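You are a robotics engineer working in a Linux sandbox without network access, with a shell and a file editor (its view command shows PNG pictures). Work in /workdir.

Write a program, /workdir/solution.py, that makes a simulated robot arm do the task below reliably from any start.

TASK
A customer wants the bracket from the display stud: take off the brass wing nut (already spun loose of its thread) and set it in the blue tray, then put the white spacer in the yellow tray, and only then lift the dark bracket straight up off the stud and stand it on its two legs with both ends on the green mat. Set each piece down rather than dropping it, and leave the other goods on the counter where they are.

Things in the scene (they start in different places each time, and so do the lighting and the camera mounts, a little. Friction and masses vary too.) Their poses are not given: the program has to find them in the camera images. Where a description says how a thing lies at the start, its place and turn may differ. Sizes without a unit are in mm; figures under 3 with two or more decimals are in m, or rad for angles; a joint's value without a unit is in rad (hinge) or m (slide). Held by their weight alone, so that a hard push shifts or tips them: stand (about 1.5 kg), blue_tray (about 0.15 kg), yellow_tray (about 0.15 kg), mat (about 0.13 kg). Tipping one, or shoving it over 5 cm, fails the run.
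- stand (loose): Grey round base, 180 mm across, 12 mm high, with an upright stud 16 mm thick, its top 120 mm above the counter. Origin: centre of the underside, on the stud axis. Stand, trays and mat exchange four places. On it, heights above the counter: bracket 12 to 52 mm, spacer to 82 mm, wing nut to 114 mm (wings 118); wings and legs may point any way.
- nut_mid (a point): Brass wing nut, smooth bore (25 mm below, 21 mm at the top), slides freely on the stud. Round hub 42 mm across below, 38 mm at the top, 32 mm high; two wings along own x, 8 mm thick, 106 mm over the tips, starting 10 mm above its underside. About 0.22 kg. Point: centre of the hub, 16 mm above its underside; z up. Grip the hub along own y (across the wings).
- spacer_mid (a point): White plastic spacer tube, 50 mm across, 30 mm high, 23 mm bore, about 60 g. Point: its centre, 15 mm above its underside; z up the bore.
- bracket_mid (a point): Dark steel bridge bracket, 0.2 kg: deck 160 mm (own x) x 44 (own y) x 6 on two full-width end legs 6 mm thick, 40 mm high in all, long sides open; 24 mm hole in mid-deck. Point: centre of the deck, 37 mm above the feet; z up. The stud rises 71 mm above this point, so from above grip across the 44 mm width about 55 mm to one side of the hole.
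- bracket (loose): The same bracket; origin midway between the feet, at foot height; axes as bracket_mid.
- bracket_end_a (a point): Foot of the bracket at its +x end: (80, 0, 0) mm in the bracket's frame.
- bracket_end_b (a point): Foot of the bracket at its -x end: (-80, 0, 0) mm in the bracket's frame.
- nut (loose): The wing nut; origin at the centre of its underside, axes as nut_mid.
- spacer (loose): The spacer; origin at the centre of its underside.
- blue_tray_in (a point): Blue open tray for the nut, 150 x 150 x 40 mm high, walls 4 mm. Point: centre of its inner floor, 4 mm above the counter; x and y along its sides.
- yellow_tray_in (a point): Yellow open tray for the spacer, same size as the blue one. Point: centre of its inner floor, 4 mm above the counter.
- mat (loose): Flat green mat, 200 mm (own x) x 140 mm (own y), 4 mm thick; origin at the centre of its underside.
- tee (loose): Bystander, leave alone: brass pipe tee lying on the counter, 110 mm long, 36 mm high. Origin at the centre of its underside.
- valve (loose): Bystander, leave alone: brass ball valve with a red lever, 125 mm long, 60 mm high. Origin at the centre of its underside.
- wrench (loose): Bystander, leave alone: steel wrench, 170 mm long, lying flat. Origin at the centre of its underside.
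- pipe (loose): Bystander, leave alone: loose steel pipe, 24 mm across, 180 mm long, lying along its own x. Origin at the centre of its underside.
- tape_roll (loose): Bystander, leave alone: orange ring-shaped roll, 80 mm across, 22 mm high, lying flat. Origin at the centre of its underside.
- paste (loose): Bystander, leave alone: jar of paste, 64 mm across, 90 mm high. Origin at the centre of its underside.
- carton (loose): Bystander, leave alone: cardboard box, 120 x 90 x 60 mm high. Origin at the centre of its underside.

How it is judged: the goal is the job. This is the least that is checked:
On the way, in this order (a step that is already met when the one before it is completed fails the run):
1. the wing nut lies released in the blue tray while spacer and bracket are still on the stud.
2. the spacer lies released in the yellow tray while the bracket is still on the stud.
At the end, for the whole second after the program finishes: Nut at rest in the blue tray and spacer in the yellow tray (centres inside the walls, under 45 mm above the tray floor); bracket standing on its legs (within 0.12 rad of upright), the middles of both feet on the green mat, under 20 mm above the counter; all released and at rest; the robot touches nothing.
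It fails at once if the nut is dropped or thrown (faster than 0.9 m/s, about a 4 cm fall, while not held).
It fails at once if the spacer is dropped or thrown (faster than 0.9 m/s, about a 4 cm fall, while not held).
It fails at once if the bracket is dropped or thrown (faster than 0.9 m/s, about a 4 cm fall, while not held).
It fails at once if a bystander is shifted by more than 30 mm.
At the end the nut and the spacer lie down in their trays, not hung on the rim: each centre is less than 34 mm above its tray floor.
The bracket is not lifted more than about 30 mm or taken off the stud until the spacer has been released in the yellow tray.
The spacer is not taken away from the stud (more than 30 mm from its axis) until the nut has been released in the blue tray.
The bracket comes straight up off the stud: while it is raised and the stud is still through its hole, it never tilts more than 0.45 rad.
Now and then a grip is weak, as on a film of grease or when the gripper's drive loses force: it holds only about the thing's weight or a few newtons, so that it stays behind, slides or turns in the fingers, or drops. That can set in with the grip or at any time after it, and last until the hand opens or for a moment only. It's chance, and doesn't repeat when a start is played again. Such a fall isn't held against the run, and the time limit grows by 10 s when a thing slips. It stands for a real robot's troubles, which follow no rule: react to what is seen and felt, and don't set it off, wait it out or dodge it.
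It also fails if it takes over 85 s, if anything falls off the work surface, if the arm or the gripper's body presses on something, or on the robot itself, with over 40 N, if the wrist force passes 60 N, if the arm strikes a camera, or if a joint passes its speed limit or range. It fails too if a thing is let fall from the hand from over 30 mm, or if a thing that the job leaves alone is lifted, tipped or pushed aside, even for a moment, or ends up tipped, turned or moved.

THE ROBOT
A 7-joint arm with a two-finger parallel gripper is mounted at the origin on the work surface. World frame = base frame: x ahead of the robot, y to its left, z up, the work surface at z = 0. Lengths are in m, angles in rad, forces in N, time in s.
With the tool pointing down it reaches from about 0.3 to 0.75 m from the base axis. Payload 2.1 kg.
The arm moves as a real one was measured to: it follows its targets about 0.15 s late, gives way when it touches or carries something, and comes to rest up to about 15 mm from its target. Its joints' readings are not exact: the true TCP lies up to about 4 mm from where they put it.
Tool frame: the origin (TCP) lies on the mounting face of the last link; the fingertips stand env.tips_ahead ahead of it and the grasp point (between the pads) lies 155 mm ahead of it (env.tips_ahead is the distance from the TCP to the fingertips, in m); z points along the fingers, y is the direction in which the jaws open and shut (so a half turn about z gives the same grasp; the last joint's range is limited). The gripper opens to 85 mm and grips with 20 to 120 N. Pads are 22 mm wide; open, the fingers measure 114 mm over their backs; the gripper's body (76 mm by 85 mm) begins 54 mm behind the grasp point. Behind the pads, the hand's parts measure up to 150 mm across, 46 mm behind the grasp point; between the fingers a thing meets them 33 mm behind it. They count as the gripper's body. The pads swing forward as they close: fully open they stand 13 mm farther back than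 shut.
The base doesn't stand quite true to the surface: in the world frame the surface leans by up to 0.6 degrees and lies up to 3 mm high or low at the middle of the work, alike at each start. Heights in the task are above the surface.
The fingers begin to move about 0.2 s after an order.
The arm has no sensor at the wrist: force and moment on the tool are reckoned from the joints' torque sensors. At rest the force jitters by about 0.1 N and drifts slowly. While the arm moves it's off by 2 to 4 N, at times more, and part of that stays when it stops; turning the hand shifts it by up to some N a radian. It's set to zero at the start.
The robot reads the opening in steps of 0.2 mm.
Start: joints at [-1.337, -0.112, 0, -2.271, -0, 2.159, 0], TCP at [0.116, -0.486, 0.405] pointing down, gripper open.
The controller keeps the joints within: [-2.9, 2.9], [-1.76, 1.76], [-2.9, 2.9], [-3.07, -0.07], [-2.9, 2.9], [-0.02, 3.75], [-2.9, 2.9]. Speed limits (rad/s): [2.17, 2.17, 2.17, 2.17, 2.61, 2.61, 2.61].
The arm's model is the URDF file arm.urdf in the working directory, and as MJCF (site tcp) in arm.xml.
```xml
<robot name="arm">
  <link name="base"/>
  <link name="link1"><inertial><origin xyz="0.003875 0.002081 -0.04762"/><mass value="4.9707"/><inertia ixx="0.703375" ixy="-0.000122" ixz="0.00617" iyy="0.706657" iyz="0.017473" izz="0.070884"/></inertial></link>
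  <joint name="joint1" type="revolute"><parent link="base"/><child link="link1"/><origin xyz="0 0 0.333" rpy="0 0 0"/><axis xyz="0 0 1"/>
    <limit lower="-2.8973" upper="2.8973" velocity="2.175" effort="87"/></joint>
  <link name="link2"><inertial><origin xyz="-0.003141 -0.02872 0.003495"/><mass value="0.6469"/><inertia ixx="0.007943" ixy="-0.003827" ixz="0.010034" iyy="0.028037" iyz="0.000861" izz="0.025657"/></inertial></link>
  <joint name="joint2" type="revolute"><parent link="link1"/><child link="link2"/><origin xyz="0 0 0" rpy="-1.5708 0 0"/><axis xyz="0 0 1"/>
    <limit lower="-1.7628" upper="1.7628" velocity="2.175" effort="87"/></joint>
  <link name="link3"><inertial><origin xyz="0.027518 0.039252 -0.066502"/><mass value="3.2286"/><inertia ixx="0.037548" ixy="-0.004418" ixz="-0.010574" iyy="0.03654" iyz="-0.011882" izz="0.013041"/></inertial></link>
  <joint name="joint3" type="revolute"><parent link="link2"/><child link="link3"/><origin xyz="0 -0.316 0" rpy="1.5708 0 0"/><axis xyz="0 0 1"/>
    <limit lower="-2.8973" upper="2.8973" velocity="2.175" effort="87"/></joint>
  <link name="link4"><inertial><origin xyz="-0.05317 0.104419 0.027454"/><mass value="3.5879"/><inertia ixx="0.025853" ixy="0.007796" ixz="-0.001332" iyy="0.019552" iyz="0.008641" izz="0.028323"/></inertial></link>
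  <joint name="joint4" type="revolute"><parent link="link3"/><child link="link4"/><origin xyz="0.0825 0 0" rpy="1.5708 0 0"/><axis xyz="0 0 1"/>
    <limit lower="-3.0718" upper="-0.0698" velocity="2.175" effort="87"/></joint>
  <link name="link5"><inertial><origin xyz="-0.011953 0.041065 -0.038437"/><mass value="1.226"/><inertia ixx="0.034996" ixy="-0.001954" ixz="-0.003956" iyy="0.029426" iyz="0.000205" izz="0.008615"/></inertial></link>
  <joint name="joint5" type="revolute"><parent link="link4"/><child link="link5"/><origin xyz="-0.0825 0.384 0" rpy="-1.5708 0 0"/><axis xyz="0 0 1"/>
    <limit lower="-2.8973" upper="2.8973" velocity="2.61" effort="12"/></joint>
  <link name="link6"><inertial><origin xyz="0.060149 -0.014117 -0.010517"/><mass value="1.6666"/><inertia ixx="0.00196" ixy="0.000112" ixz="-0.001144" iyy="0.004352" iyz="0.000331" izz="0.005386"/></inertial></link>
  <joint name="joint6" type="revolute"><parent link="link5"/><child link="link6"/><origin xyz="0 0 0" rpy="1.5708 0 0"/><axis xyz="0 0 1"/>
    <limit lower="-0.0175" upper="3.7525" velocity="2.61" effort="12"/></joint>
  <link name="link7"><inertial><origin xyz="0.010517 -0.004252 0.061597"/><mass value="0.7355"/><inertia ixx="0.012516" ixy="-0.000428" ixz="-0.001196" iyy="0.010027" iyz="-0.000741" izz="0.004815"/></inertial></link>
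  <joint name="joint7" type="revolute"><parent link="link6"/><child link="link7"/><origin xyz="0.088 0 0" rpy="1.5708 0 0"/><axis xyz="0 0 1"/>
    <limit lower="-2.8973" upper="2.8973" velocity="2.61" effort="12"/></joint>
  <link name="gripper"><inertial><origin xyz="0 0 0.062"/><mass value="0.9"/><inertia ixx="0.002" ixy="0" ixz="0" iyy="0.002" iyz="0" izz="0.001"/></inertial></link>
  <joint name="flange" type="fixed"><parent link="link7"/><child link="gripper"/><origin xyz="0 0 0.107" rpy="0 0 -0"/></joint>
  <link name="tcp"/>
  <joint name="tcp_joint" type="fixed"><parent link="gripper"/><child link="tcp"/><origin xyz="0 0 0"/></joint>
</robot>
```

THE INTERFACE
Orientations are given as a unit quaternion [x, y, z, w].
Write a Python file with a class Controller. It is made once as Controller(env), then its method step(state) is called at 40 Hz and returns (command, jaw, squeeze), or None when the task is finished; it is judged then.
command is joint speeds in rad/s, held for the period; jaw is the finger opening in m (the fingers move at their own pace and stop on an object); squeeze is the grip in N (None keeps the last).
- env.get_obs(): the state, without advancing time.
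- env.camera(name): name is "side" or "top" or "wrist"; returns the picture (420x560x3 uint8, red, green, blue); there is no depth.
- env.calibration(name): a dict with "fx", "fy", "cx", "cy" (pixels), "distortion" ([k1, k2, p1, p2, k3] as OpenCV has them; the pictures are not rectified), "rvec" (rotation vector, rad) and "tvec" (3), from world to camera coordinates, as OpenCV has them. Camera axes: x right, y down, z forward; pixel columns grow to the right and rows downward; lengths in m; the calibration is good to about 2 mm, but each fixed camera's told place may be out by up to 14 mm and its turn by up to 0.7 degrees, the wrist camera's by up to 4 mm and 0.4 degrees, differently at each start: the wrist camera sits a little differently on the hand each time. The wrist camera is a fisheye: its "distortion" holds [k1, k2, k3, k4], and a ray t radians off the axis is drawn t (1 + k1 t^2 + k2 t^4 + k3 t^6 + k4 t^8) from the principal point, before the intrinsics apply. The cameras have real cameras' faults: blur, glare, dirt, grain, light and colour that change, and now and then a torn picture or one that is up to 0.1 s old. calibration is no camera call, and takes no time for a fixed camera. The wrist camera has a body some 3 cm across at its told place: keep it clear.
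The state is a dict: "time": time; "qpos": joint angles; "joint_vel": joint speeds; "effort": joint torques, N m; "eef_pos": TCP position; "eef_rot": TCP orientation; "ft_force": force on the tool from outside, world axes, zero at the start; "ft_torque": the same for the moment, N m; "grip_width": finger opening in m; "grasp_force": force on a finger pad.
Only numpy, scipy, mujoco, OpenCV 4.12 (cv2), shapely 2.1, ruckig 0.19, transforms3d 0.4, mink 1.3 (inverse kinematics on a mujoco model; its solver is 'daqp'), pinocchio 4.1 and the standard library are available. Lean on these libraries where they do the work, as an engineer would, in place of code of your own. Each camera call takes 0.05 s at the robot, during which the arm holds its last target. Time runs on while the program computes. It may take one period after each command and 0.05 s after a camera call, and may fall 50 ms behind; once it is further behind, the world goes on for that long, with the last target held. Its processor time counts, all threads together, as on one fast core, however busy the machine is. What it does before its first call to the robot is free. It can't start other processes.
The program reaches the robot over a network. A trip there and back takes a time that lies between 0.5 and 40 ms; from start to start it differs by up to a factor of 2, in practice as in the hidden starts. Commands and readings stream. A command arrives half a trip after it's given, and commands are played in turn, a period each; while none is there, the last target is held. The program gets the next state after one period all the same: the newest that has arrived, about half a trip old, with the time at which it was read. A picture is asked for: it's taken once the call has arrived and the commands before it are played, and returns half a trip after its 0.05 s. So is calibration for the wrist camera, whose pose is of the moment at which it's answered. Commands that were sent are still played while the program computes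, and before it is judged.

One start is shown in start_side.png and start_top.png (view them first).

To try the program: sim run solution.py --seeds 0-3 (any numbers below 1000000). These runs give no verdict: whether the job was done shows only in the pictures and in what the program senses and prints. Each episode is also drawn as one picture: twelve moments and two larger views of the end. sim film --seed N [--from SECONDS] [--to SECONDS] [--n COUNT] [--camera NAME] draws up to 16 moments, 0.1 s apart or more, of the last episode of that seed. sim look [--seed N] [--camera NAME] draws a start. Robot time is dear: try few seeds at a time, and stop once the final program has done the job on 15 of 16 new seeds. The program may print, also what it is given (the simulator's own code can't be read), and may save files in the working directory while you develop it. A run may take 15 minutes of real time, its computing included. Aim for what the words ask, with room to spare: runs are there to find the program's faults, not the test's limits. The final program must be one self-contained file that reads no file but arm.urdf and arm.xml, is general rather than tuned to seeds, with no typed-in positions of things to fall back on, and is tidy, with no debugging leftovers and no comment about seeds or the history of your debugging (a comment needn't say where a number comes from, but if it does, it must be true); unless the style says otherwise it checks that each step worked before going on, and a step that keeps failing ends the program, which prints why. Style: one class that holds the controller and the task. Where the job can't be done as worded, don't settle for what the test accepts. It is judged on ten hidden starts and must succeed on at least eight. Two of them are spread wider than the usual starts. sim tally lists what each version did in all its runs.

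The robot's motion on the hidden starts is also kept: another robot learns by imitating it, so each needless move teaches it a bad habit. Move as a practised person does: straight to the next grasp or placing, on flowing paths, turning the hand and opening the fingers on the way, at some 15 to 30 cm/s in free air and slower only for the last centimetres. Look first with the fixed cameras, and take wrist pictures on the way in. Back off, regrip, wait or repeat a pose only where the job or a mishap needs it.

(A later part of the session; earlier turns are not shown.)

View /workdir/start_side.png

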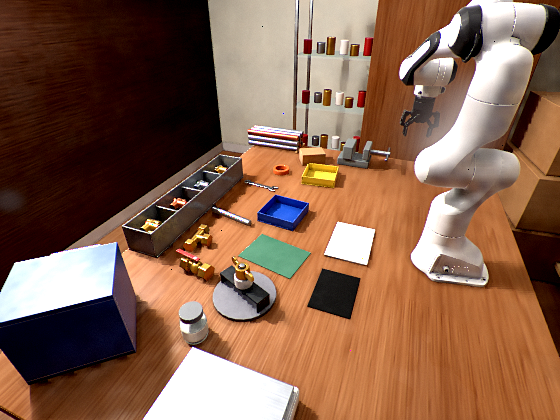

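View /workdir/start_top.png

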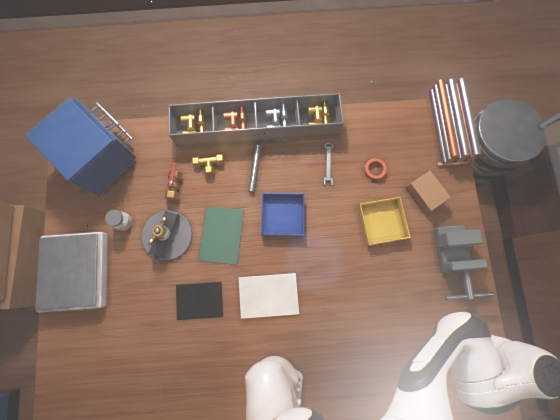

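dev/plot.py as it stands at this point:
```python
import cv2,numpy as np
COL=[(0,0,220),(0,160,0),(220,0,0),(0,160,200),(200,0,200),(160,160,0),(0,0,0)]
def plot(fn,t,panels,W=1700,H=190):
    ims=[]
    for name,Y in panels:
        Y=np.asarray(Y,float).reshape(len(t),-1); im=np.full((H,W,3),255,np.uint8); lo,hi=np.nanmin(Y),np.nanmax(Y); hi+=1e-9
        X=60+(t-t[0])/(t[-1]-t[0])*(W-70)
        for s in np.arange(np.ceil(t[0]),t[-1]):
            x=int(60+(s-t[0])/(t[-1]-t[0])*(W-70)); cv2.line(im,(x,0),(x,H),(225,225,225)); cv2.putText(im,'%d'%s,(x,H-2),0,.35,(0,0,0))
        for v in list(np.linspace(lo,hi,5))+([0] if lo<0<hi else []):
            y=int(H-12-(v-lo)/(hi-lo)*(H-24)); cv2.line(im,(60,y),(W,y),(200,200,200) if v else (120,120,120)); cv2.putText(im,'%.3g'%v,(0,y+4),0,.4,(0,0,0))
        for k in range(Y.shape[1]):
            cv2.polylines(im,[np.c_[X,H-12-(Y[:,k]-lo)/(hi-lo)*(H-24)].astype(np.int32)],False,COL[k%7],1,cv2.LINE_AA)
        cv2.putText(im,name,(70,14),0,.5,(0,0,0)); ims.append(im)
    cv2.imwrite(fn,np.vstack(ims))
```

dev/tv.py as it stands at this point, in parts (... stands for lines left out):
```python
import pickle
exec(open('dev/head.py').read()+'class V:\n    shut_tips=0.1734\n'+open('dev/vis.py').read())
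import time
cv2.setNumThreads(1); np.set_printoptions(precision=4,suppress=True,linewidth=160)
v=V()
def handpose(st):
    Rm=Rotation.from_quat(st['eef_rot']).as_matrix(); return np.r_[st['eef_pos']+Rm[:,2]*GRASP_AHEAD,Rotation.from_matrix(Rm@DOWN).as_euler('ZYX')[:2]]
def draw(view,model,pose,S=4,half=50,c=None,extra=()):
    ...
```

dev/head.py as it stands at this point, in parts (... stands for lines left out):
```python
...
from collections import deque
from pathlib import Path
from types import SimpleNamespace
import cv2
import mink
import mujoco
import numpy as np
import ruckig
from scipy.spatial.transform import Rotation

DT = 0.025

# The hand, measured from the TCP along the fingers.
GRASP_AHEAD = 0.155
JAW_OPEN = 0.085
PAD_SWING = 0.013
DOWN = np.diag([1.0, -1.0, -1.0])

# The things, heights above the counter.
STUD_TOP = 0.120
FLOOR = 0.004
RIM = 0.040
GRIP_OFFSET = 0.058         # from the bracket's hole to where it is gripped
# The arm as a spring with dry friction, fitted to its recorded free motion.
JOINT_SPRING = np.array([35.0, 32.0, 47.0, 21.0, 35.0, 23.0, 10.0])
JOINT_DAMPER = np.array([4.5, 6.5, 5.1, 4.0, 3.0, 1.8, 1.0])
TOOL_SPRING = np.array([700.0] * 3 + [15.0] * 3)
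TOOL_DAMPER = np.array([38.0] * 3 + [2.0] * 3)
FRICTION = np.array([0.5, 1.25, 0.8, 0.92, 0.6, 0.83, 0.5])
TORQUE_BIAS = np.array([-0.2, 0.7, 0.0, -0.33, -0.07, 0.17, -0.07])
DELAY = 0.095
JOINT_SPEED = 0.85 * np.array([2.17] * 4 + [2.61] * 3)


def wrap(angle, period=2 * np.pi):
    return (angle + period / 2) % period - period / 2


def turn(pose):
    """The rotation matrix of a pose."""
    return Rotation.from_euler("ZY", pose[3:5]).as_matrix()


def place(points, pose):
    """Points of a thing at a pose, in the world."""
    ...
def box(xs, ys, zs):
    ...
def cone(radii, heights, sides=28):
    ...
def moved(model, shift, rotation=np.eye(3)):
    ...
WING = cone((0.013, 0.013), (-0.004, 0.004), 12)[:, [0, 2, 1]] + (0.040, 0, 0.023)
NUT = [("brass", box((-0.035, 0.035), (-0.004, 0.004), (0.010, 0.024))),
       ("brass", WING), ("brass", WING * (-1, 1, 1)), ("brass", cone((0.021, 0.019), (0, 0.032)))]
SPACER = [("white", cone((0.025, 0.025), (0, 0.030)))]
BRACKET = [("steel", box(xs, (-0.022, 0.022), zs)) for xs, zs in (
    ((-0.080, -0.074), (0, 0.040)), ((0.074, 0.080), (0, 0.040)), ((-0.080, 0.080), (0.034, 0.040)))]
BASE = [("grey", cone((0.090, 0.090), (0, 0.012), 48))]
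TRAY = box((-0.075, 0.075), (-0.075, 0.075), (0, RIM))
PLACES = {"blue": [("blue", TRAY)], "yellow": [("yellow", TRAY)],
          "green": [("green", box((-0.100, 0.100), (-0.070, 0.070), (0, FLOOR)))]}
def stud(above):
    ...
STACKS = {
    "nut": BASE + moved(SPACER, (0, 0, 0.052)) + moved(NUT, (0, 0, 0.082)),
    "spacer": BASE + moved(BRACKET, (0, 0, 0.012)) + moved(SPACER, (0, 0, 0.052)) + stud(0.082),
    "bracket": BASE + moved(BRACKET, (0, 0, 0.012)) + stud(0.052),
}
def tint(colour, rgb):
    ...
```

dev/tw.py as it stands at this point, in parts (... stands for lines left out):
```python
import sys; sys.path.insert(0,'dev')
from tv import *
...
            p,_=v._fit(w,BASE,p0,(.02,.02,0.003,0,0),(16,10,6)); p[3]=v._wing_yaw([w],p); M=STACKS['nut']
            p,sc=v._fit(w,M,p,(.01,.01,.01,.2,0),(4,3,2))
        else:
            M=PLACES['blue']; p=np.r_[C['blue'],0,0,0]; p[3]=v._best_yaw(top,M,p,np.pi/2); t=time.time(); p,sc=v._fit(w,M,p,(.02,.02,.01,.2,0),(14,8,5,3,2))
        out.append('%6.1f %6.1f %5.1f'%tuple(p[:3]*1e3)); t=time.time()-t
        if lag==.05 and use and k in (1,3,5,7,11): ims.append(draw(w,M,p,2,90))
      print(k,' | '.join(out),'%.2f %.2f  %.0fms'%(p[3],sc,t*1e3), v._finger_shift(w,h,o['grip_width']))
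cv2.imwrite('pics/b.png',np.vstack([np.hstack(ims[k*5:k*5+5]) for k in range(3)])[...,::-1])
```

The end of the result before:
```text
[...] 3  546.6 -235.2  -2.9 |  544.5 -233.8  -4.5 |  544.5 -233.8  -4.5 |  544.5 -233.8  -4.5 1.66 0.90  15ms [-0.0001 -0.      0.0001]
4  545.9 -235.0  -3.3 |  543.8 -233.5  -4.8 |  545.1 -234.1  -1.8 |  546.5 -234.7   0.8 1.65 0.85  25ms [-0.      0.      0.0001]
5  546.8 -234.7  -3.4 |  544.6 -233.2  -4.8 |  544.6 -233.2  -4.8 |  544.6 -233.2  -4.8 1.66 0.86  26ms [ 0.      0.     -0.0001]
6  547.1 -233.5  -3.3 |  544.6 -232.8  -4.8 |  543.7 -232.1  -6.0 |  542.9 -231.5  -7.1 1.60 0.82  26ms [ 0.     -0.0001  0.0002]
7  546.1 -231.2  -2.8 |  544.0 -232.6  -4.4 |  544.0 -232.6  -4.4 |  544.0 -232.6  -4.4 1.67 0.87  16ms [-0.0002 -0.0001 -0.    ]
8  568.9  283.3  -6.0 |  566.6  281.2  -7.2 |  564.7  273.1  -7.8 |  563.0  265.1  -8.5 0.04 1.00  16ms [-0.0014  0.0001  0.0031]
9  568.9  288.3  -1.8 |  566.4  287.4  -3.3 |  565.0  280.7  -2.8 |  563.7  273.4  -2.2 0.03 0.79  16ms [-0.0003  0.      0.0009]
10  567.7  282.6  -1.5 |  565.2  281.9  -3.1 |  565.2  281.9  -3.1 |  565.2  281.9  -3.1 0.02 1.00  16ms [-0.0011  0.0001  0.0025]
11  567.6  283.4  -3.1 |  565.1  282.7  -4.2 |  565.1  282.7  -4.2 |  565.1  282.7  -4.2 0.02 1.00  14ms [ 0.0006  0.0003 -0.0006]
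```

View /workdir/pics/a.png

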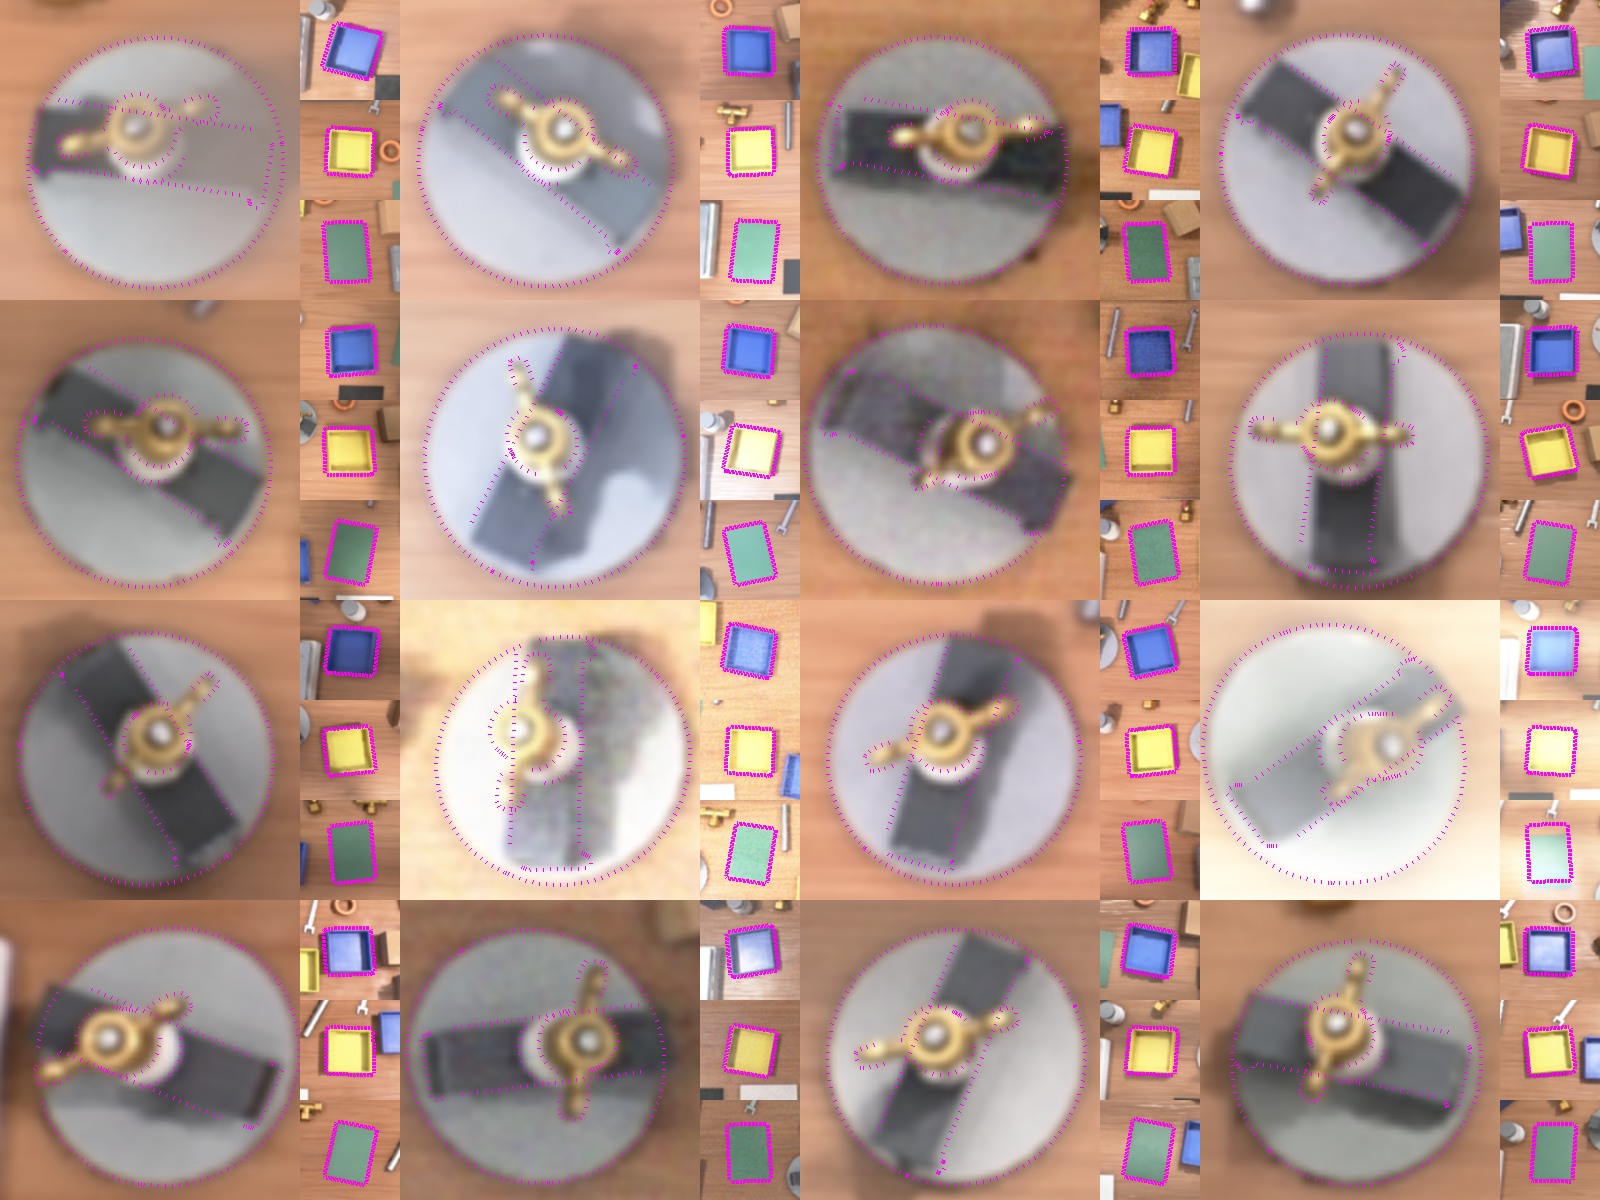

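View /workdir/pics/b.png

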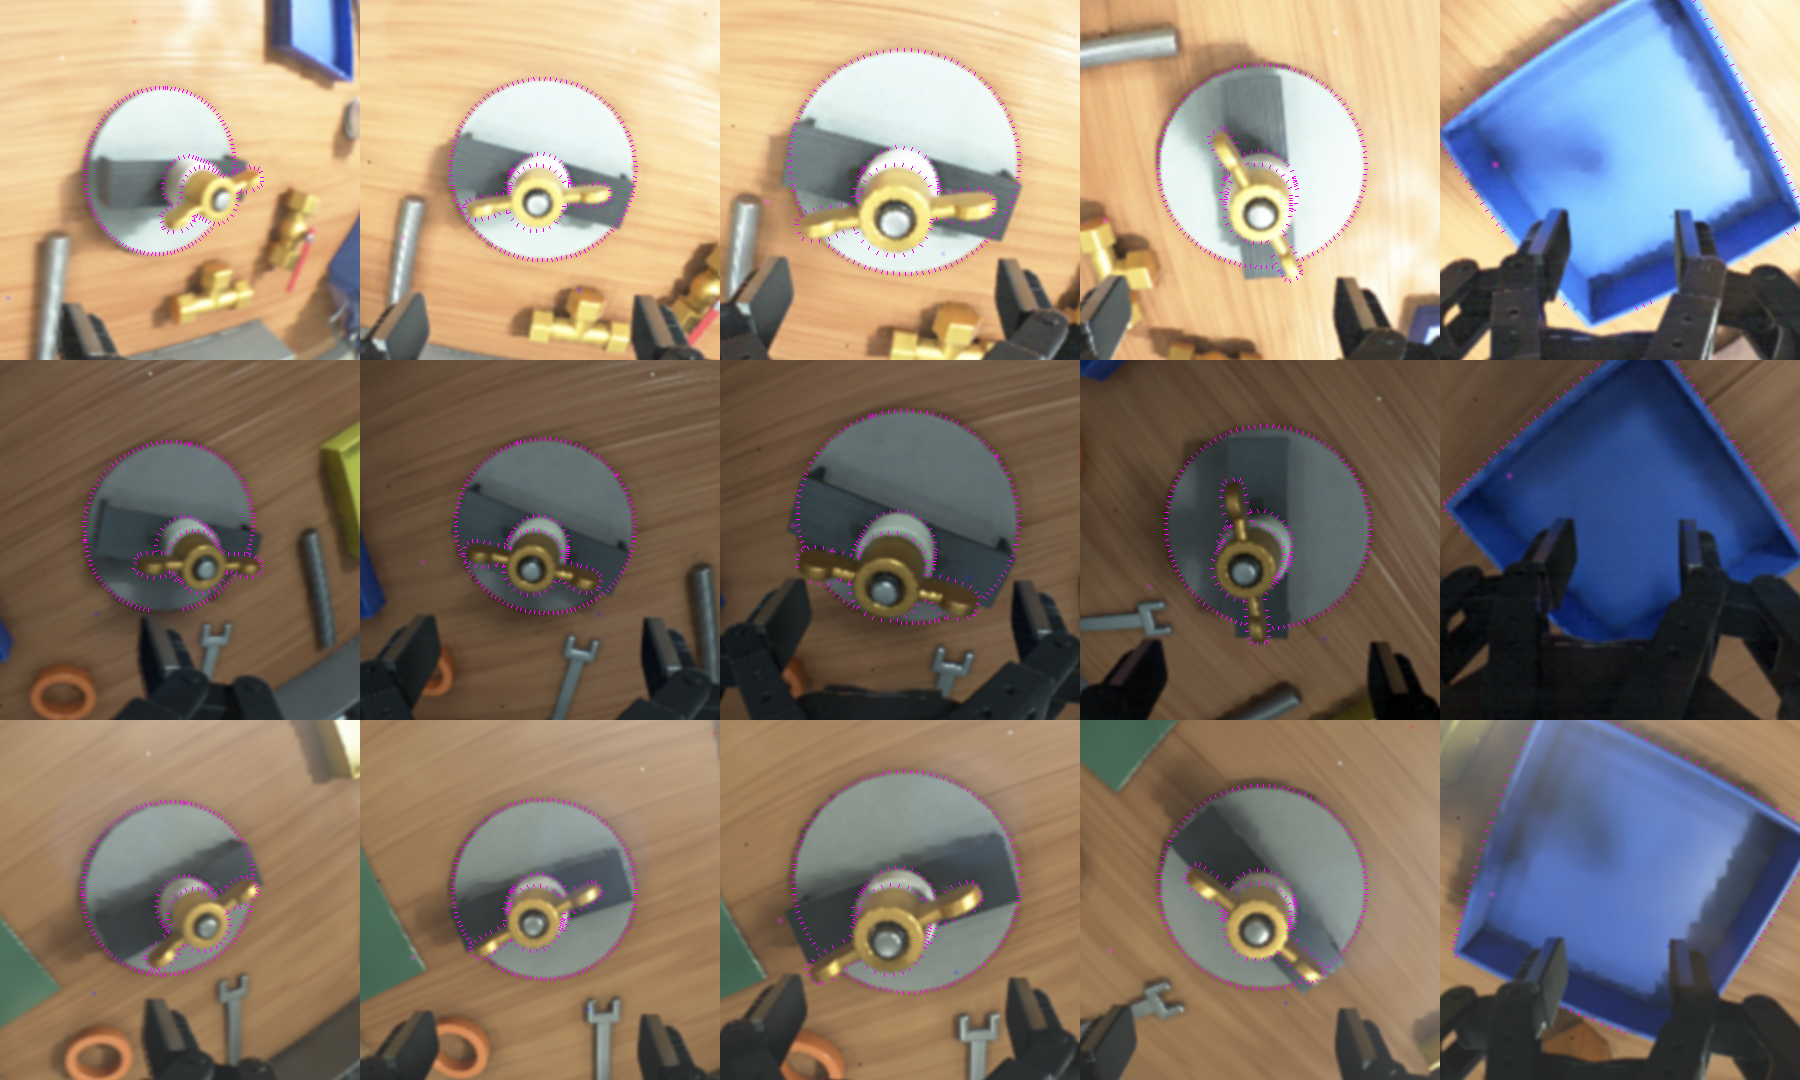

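```bash
cd /workdir; cat > dev/motion.py <<'E'
    # ------------------------------------------------------------------ motion

    def _start_motion(self):
        self.joints = np.array(self.state["qpos"], float)
        self.target = self.joints.copy()
        self.speeds, self.trim, self.push = np.zeros((3, 7))
        self.planned.append((self.state["time"] - 1.0, self.joints))
        self.arm.update(self.joints)
        self.ref = self._hand(self.state)
        self.goal = self.ref.copy()
        self.across.current_position = self.ref[[0, 1, 3]].tolist()
        self.upward.current_position = [self.ref[2]]

    @staticmethod
    def _hand(state):
        rotation = Rotation.from_quat(state["eef_rot"]).as_matrix()
        angles = Rotation.from_matrix(rotation @ DOWN).as_euler("ZYX")
        return np.r_[state["eef_pos"] + GRASP_AHEAD * rotation[:, 2], angles[:2]]

    @staticmethod
    def _bend(xy, undo=False):
        """Bow straight paths outwards where they pass near the arm's base."""
        radius = np.hypot(*xy)
        inside = max(BEND_RADIUS - radius, 0.0)
        if undo:
            return xy * (radius + inside - 0.1 * (1 - np.sqrt(max(1 - 20 * inside, 0)))) / radius
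        return xy * (radius + inside ** 2 / 0.2) / radius

    def _advance(self, span):
        """Move the reference towards the goal; level and upright motion are timed separately."""
        goal = np.r_[self._bend(self.goal[:2], undo=True), self.goal[3]]
        if np.abs(goal - self.across.target_position).max() > 1e-9:
            way = np.abs(goal[:2] - self.across.current_position[:2]) + 1e-6
            share = np.maximum(way / np.linalg.norm(way), 0.3)
            self.across.target_position = goal.tolist()
            self.across.max_velocity = [*(TRAVEL_SPEED * share), 1.4]
            self.across.max_acceleration = [*(0.7 * np.maximum(share, 0.6)), 3.5]
        self.upward.target_position = [self.goal[2]]
        self.upward.max_velocity = [self.climb]
        left = []
        for motion in (self.across, self.upward):
            planner, path = self.planners[motion.degrees_of_freedom]
            planner.calculate(motion, path)
            now = path.at_time(min(span, path.duration))
            if span >= path.duration:
                now = motion.target_position, *[[0.0] * motion.degrees_of_freedom] * 2
            motion.current_position, motion.current_velocity, motion.current_acceleration = now
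            left.append(max(path.duration - span, 0.0))
        self.across_left, self.upward_left = left
        x, y, yaw = self.across.current_position
        self.ref = np.r_[self._bend(np.array([x, y])), self.upward.current_position[0], yaw, 0.0]

    def _solve(self, hand):
        rotation = turn(hand) @ DOWN
        self.reach.set_target(mink.SE3.from_rotation_and_translation(
            mink.SO3.from_matrix(rotation), hand[:3] - GRASP_AHEAD * rotation[:, 2]))
        for _ in range(2):
            step = mink.solve_ik(self.arm, [self.reach, self.elbow], 1.0, "daqp", 1e-6)
            self.arm.integrate_inplace(step, 1.0)
        return self.arm.q.copy()

    def _tick(self):
        """One period's command: the reference, plus what the arm's lag and friction take from it."""
        span, self.missed = DT + self.missed, 0.0
        self._advance(span)
        joints = self._solve(self.ref)
        speeds = (joints - self.joints) / span
        gain_in_speed = (speeds - self.speeds) / span
        self.joints, self.speeds = joints, speeds

        now = self.state["time"]
        self.planned.append((now, joints))
        times, plan = (np.array(column) for column in zip(*self.planned))
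        error = np.array([np.interp(now - self.delay, times, q) for q in plan.T]) - self.state["qpos"]

        model, data = self.arm.model, self.arm.data
        jacobian, inertia = np.zeros((6, 7)), np.zeros(7)
        mujoco.mj_forward(model, data)
        mujoco.mj_jacSite(model, data, jacobian[:3], jacobian[3:], model.site("tcp").id)
        mujoco.mj_mulM(model, data, inertia, gain_in_speed)
        spring = np.diag(JOINT_SPRING) + (jacobian.T * TOOL_SPRING) @ jacobian
        damper = np.diag(JOINT_DAMPER) + (jacobian.T * TOOL_DAMPER) @ jacobian
        friction = 0.85 * FRICTION * np.tanh((speeds + 3.0 * error) / 0.02)
        self.push += 0.45 * (friction + inertia - TORQUE_BIAS - self.push)
        if not self.touching:
            self.trim = np.clip(self.trim + 2.5 * DT * error, -0.03, 0.03)

        target = joints + speeds * self.lead + self.trim + np.linalg.solve(spring, damper @ speeds + self.push)
        command = np.clip((target - self.target) / DT, -JOINT_SPEED, JOINT_SPEED)
        self.target += command * DT
        self.lead = min(self.lead + 0.012, 0.0)
        return command, self.jaw, self.squeeze

    def _look(self):
        """Take a wrist picture on the move.

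        The target stands still during the call, so it is sent ahead before and catches up after.
        """
        for lead in (0.014, 0.028):
            self.lead = lead
            yield self._tick()
        before = self.state
        picture = self.env.camera("wrist")
        self.state = after = self.env.get_obs()
        gap = max(after["time"] - before["time"], CAMERA_TIME)
        self.missed = min(gap, 0.1)
        self.lead = min(0.04 - self.missed, 0.0)
        self.delay += 0.3 * (DELAY + self.missed - CAMERA_TIME - self.delay)
        part = 1 - CAMERA_TIME / gap
        quats = [before["eef_rot"], after["eef_rot"] * np.sign(np.dot(before["eef_rot"], after["eef_rot"]))]
        return self._wrist_view(picture, {
            "eef_pos": (1 - part) * before["eef_pos"] + part * after["eef_pos"],
            "eef_rot": (1 - part) * quats[0] + part * quats[1], "grip_width": before["grip_width"]})

    def _wrist_view(self, picture, state):
        view = self._view(picture, self.wrist_lens)
        rotation = Rotation.from_quat(state["eef_rot"]).as_matrix()
        view.rotation = self.mount_turn @ rotation.T
        view.eye = state["eef_pos"] + rotation @ self.mount_place
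        view.held_at = self._hand(state)
        view.hand = self._hand_hulls(view, view.held_at, state["grip_width"])
        return view

E
cat > dev/init.py <<'E'
class Controller:
    def __init__(self, env):
        cv2.setNumThreads(1)
        self.env = env
        self.shut_tips = env.tips_ahead

        model = mujoco.MjModel.from_xml_path(str(Path(__file__).with_name("arm.xml")))
        self.arm = mink.Configuration(model)
        self.reach = mink.FrameTask("tcp", "site", position_cost=1.0, orientation_cost=0.5)
        self.elbow = mink.PostureTask(model, cost=np.array([0, 0, 0.05, 0, 0, 0, 0]))
        self.elbow.set_target(np.zeros(7))

        self.planners = {n: (ruckig.Ruckig(n), ruckig.Trajectory(n)) for n in (1, 3)}
        self.across, self.upward = ruckig.InputParameter(3), ruckig.InputParameter(1)
        self.across.max_jerk = [3.5, 3.5, 18.0]
        self.across.synchronization = ruckig.Synchronization.Phase
        self.upward.max_acceleration, self.upward.max_jerk = [0.8], [5.0]
        self.climb = CLIMB_SPEED
        self.across_left = self.upward_left = self.missed = self.lead = 0.0
        self.delay = DELAY + 0.01
        self.planned = deque(maxlen=12)
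        self.forces = deque(maxlen=24)
        self.touching = False
        self.jaw, self.squeeze = JAW_OPEN, 60.0
        self.script = self._task()

    def step(self, state):
        self.state = state
        self.forces.append(state["ft_force"][2])
        return next(self.script, None)

E
python - <<'E'
s=open('dev/head.py').read()
s=s.replace("DELAY = 0.095\n","DELAY = 0.085               # from command to motion, without the network's share\n")
s=s.replace('''[2.61] * 3)
''','''[2.61] * 3)

TRAVEL_SPEED = 0.28
CLIMB_SPEED = 0.22
STUD_SPEED = 0.12
TOUCH_SPEED = 0.035
BEND_RADIUS = 0.36
''').replace("DT = 0.025\n","DT = 0.025\nCAMERA_TIME = 0.05\n")
open('dev/head.py','w').write(s)
E
cat > dev/tm.py <<'E'
import sys; sys.path.insert(0,'dev'); from plot import plot
__file__='/workdir/x.py'
exec(''.join(open('dev/%s.py'%n).read() for n in ('head','init','motion')))
class Env:
    tips_ahead=0.1734
    def __init__(s,fs=1,dl=0.072):
        s.m=mujoco.MjModel.from_xml_path('arm.xml'); s.d=mujoco.MjData(s.m); s.q=np.array([-1.337,-.11,0,-2.27,0,2.159,0]); s.v=0*s.q; s.T=[s.q.copy()]*int(dl/.005+1); s.t=0; s.f=FRICTION*fs*np.random.uniform(.8,1.2,7); s.log=[]
    def run(s,cmd,T):
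        h=.005
        for _ in range(round(T/h)):
            s.T.append(s.T[-1]+cmd*h); tg=s.T.pop(0)
            s.d.qpos[:]=s.q; mujoco.mj_forward(s.m,s.d); J=np.zeros((6,7)); mujoco.mj_jacSite(s.m,s.d,J[:3],J[3:],0); M=np.zeros((7,7)); mujoco.mj_fullM(s.m,s.d,M)
            K=np.diag([40,30,50,25,35,25,10])+J.T*np.r_[[750]*3,[15]*3]@J; D=np.diag([4,6,5,5,3,2,1])+J.T*np.r_[[37]*3,[2]*3]@J
            r=M@s.v+h*(K@(tg-s.q)+TORQUE_BIAS*.7); v=s.v
            for _ in range(4): v=np.linalg.solve(M+h*D+h*np.diag(s.f/np.sqrt(v*v+.0005**2)),r)
            s.v=v; s.q=s.q+h*v; s.t+=h; s.log.append(np.r_[s.t,Controller._hand(s.get_obs())])
    def get_obs(s):
        return dict(time=s.t,qpos=s.q.copy(),eef_pos=s.d.site_xpos[0].copy(),eef_rot=Rotation.from_matrix(s.d.site_xmat[0].reshape(3,3)).as_quat(),ft_force=np.zeros(3),grip_width=.085)
    def camera(s,n): s.run(np.zeros(7),.06)
class C(Controller):
    def _wrist_view(s,*a): pass
    def _task(s):
        s._start_motion()
        for g,c in (([.45,.45,.2,1.5,0],.2),([.45,.45,.1,1.5,0],.12),([.45,.45,.2,1.5,0],.12),([.6,-.1,.2,.5,0],.2),([.6,-.1,.05,.5,0],.2),([.6,-.1,.2,.5,0],.12)):
            s.goal=np.array(g); s.climb=c; yield s._tick(); n=0
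            while s.across_left+s.upward_left>0:
                n+=1
                if n%40==20: yield from s._look()
                yield s._tick()
            for _ in range(16): yield s._tick()
import time
np.random.seed(1)
for fs,dl in((.7,.06),(1.3,.09),(1,.072)):
  e=Env(fs,dl); e.run(np.zeros(7),.01); c=C(e); R=[]; tt=0
  while 1:
    t0=time.time(); o=c.step(e.get_obs()); tt+=time.time()-t0
    if o is None: break
    R.append(np.r_[e.t,c.ref,o[0]]); e.run(o[0],DT)
  R=np.array(R); L=np.array(e.log); t=L[:,0]; ref=np.array([np.interp(t-c.delay,R[:,0],y) for y in R[:,1:6].T]).T
  print(tt/len(R), np.abs(L[:,1:4]-ref[:,:3]).max(0))
  P=[('err mm',(L[:,1:4]-ref[:,:3])*1e3)]+(P if fs!=.7 else [])
plot('pics/b.png',t,[('vel',np.gradient(L[:,1:4],t,axis=0)),('ang err',L[:,4:]-ref[:,3:]),('cmd',np.array([np.interp(t,R[:,0],y) for y in R[:,6:].T]).T)]+P)
E
python dev/tm.py
```

View /workdir/pics/b.png

```text
0.002785058685274788 [0.00424634 0.00654004 0.00587709]
0.0032144107156087537 [0.0057866  0.00619932 0.00801824]
0.002896882498286106 [0.00311201 0.00387208 0.00451797]
Traceback (most recent call last):
  File "/workdir/dev/tm.py", line 42, in <module>
    plot('pics/b.png',t,[('vel',np.gradient(L[:,1:4],t,axis=0)),('ang err',L[:,4:]-ref[:,3:]),('cmd',np.array([np.interp(t,R[:,0],y) for y in R[:,6:].T]).T)]+P)
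    ~~~~^^^^^^^^^^^^^^^^^^^^^^^^^^^^^^^^^^^^^^^^^^^^^^^^^^^^^^^^^^^^^^^^^^^^^^^^^^^^^^^^^^^^^^^^^^^^^^^^^^^^^^^^^^^^^^^^^^^^^^^^^^^^^^^^^^^^^^^^^^^^^^^^^^^^^^^^
  File "/workdir/dev/plot.py", line 6, in plot
    Y=np.asarray(Y,float).reshape(len(t),-1); im=np.full((H,W,3),255,np.uint8); lo,hi=np.nanmin(Y),np.nanmax(Y); hi+=1e-9
ValueError: cannot reshape array of size 8556 into shape (2857,newaxis)
```

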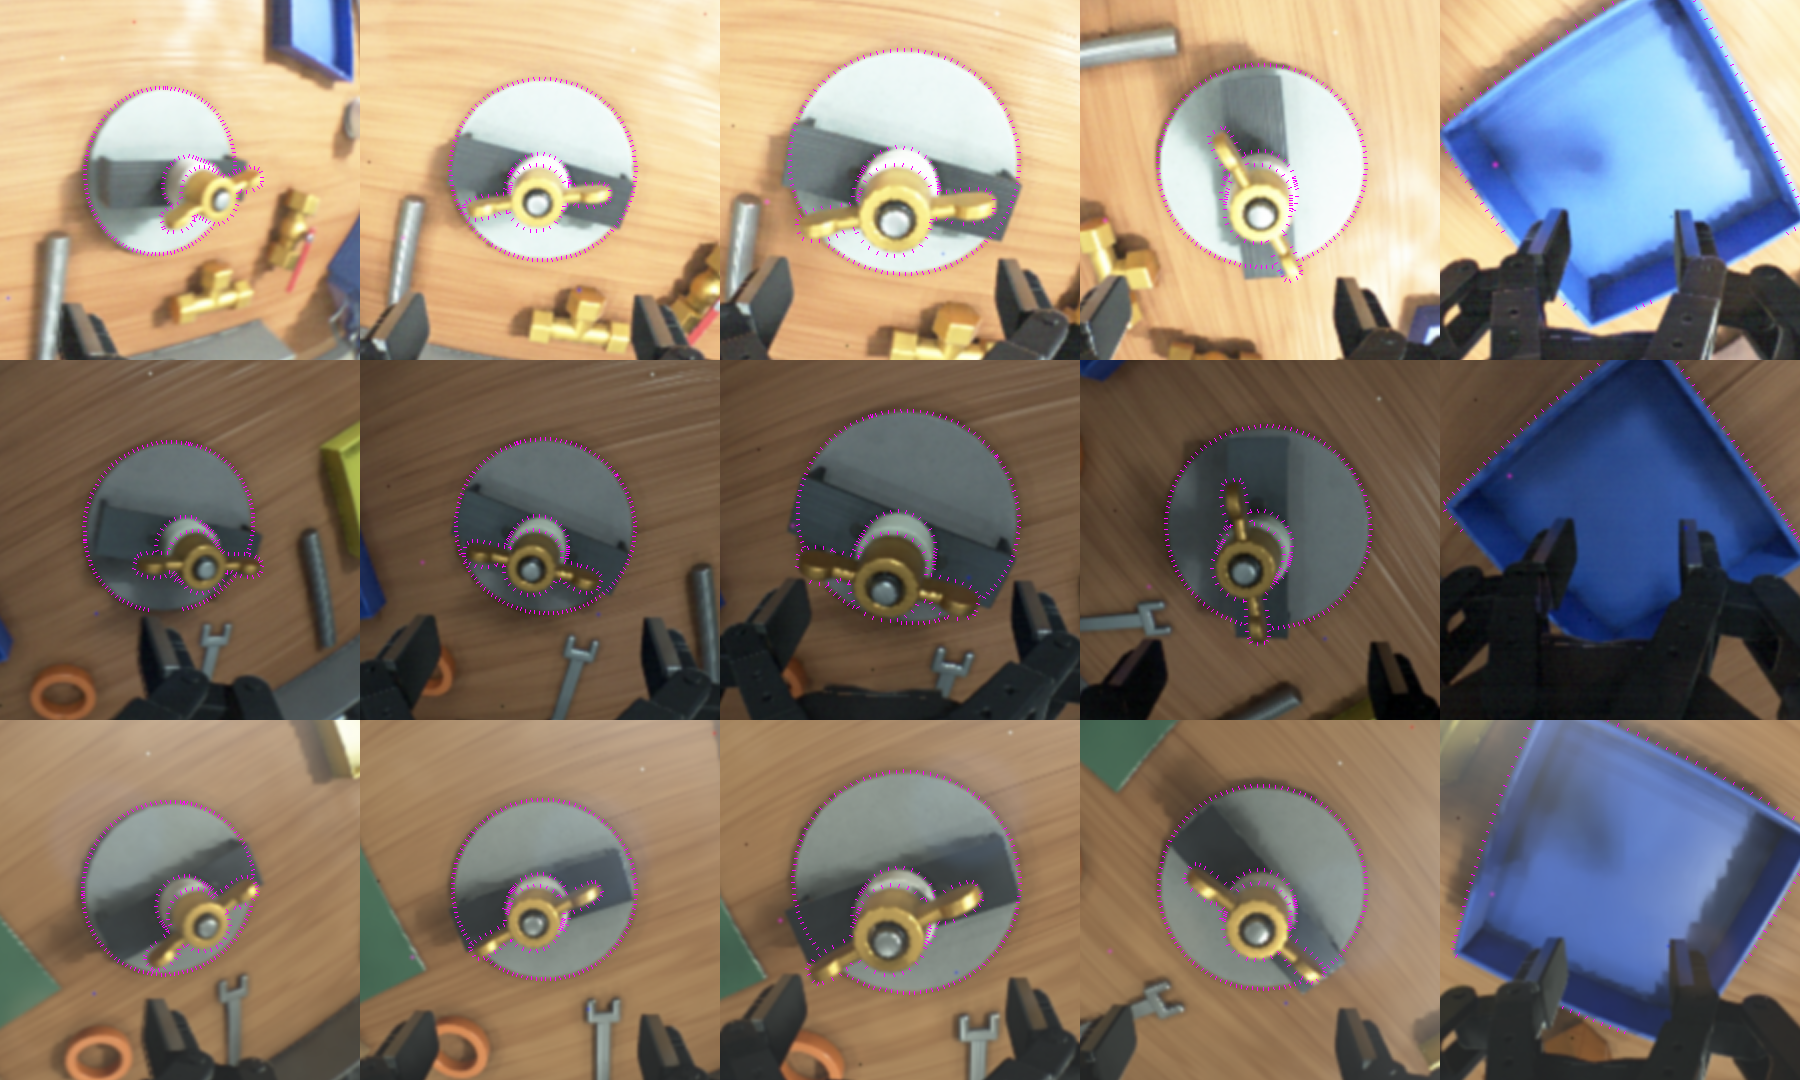

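```bash
cd /workdir; sed -i 's/L=np.array(e.log);/L=np.array(e.log)[:2800];/' dev/tm.py; python dev/tm.py
```

View /workdir/pics/b.png

```text
0.0030178683144705637 [0.00424634 0.00654004 0.00587709]
0.0029824826137675228 [0.0057866  0.00619932 0.00801824]
0.002878846372503249 [0.00311201 0.00387208 0.00451797]
```

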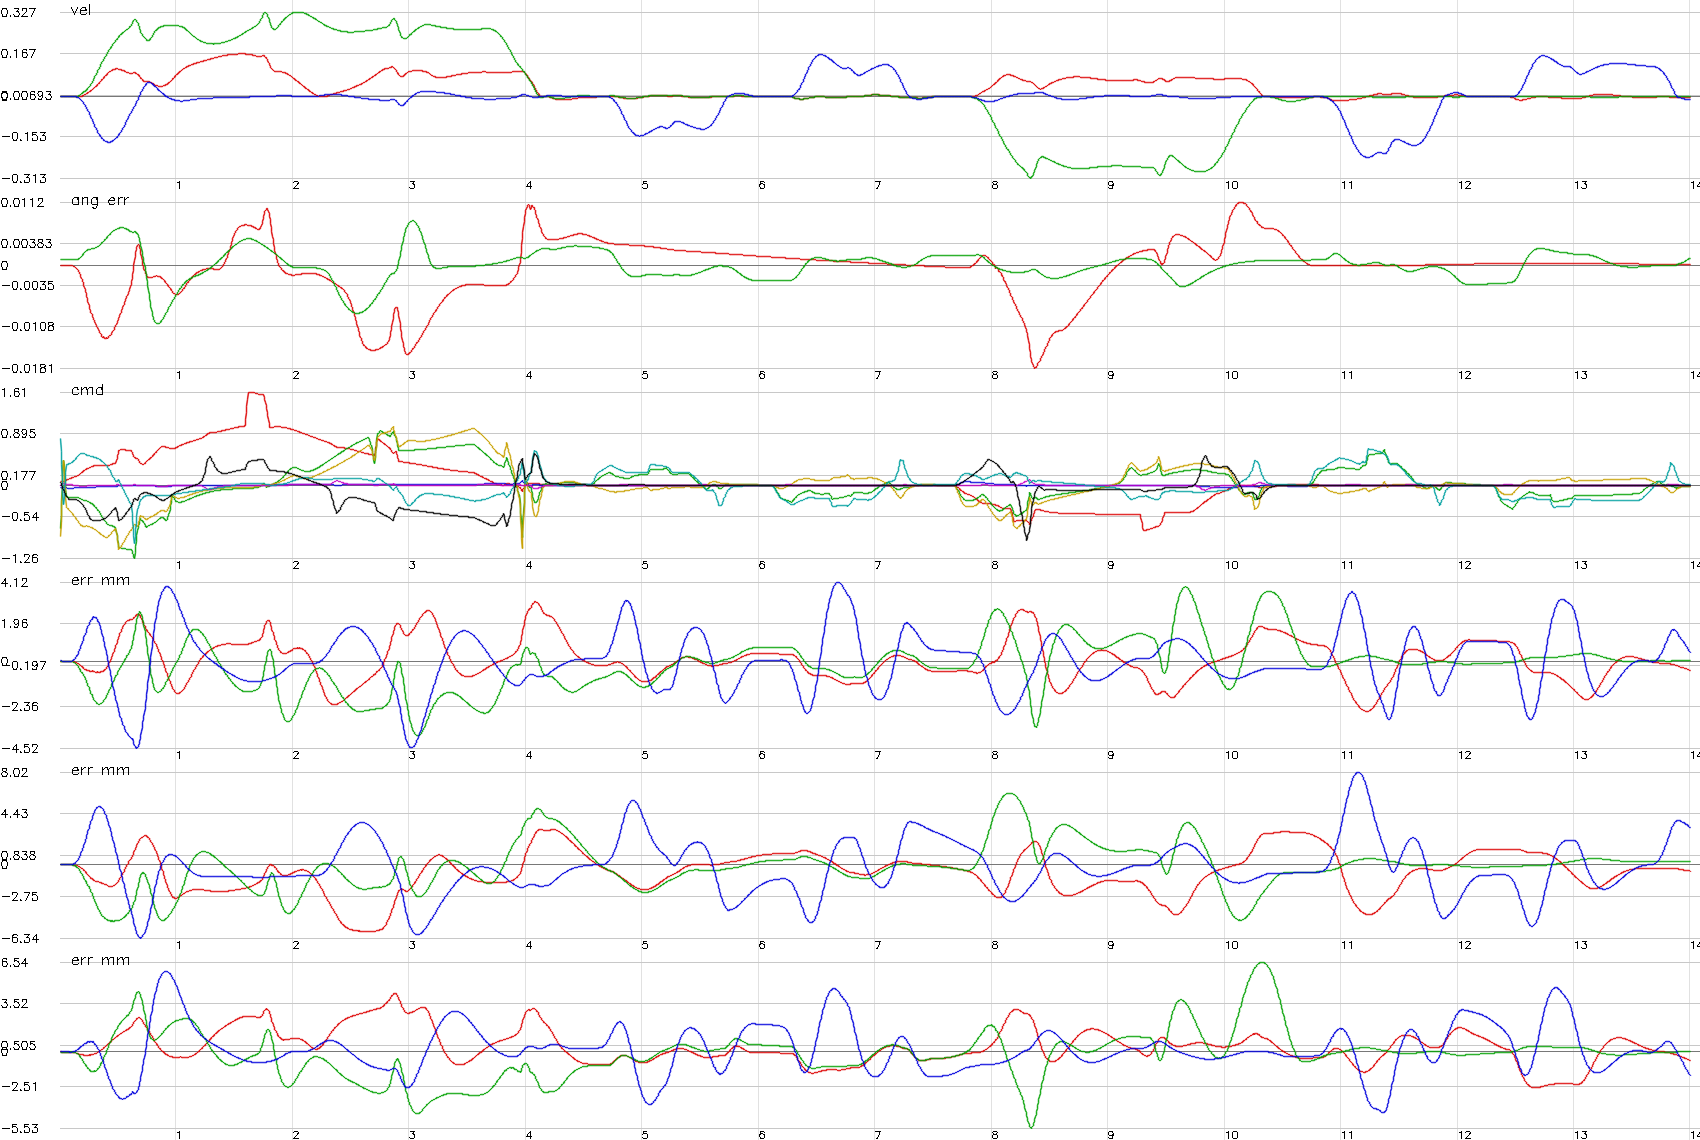

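```bash
cd /workdir; python - <<'E'
s=open('dev/motion.py').read()
a=s.index('    def _advance'); b=s.index('    def _solve')
s=s[:a]+'''    def _advance(self, span):
        """Move the reference towards the goal; level and upright motion are timed separately."""
        across, upward = self.across.order, self.upward.order
        goal = [*self._bend(self.goal[:2], undo=True), self.goal[3]]
        if goal != across.target_position:
            way = np.abs(np.subtract(goal, across.current_position)[:2]) + 1e-6
            share = np.maximum(way / np.linalg.norm(way), 0.35)
            across.target_position = goal
            across.max_velocity = [*(TRAVEL_SPEED * share), 1.4]
            across.max_acceleration = [*(0.7 * share), 3.0]
            across.max_jerk = [*(3.5 * share), 14.0]
            self.across.time = None
        if [self.goal[2], self.climb] != upward.target_position + upward.max_velocity:
            upward.target_position, upward.max_velocity = [self.goal[2]], [self.climb]
            self.upward.time = None
        for motion in (self.across, self.upward):
            order = motion.order
            if motion.time is None:
                motion.planner.calculate(order, motion.path)
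                motion.time = 0.0
            motion.time = min(motion.time + span, motion.path.duration)
            motion.left = motion.path.duration - motion.time
            order.current_position, order.current_velocity, order.current_acceleration = (
                motion.path.at_time(motion.time))
        x, y, yaw = across.current_position
        self.ref = np.r_[self._bend(np.array([x, y])), upward.current_position[0], yaw, 0.0]

'''+s[b:]
s=s.replace("self.across.current_position = self.ref","self.across.order.current_position = self.ref").replace("self.upward.current_position = [self.ref","self.upward.order.current_position = [self.ref")
s=s.replace("(friction + inertia - TORQUE_BIAS - self.push)","(friction - TORQUE_BIAS - self.push)")
s=s.replace("        target = joints + speeds * self.lead + self.trim + np.linalg.solve(spring, damper @ speeds + self.push)\n",
"        stretch = np.linalg.solve(spring, inertia + damper @ speeds + self.push)\n        target = joints + speeds * (self.lead - DT) + stretch + self.trim\n")
s=s.replace("gain_in_speed = (speeds - self.speeds) / span\n","self.rates += 0.6 * ((speeds - self.speeds) / span - self.rates)\n").replace("inertia, gain_in_speed","inertia, self.rates").replace("self.speeds, self.trim, self.push = np.zeros((3, 7))","self.speeds, self.rates, self.trim, self.push = np.zeros((4, 7))")
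open('dev/motion.py','w').write(s)
s=open('dev/init.py').read()
a=s.index('        self.planners'); b=s.index('        self.delay')
s=s[:a]+'''        self.across, self.upward = (
            SimpleNamespace(planner=ruckig.Ruckig(n), order=ruckig.InputParameter(n),
                            path=ruckig.Trajectory(n), time=None, left=0.0) for n in (3, 1))
        self.across.order.synchronization = ruckig.Synchronization.Phase
        self.upward.order.max_acceleration, self.upward.order.max_jerk = [0.7], [4.0]
        self.climb = CLIMB_SPEED
        self.missed = self.lead = 0.0
'''+s[b:]
open('dev/init.py','w').write(s)
E
sed -i 's/^DELAY = 0.085 /DELAY = 0.110 /' dev/head.py; sed -i 's/s.across_left+s.upward_left/s.across.left+s.upward.left/' dev/tm.py; python dev/tm.py
```

View /workdir/pics/b.png

```text
0.0027742829935029014 [0.00352142 0.00514095 0.00450323]
0.002796884902347061 [0.00491098 0.00520171 0.00449727]
0.00286326787786501 [0.00177515 0.00447792 0.00298876]
```

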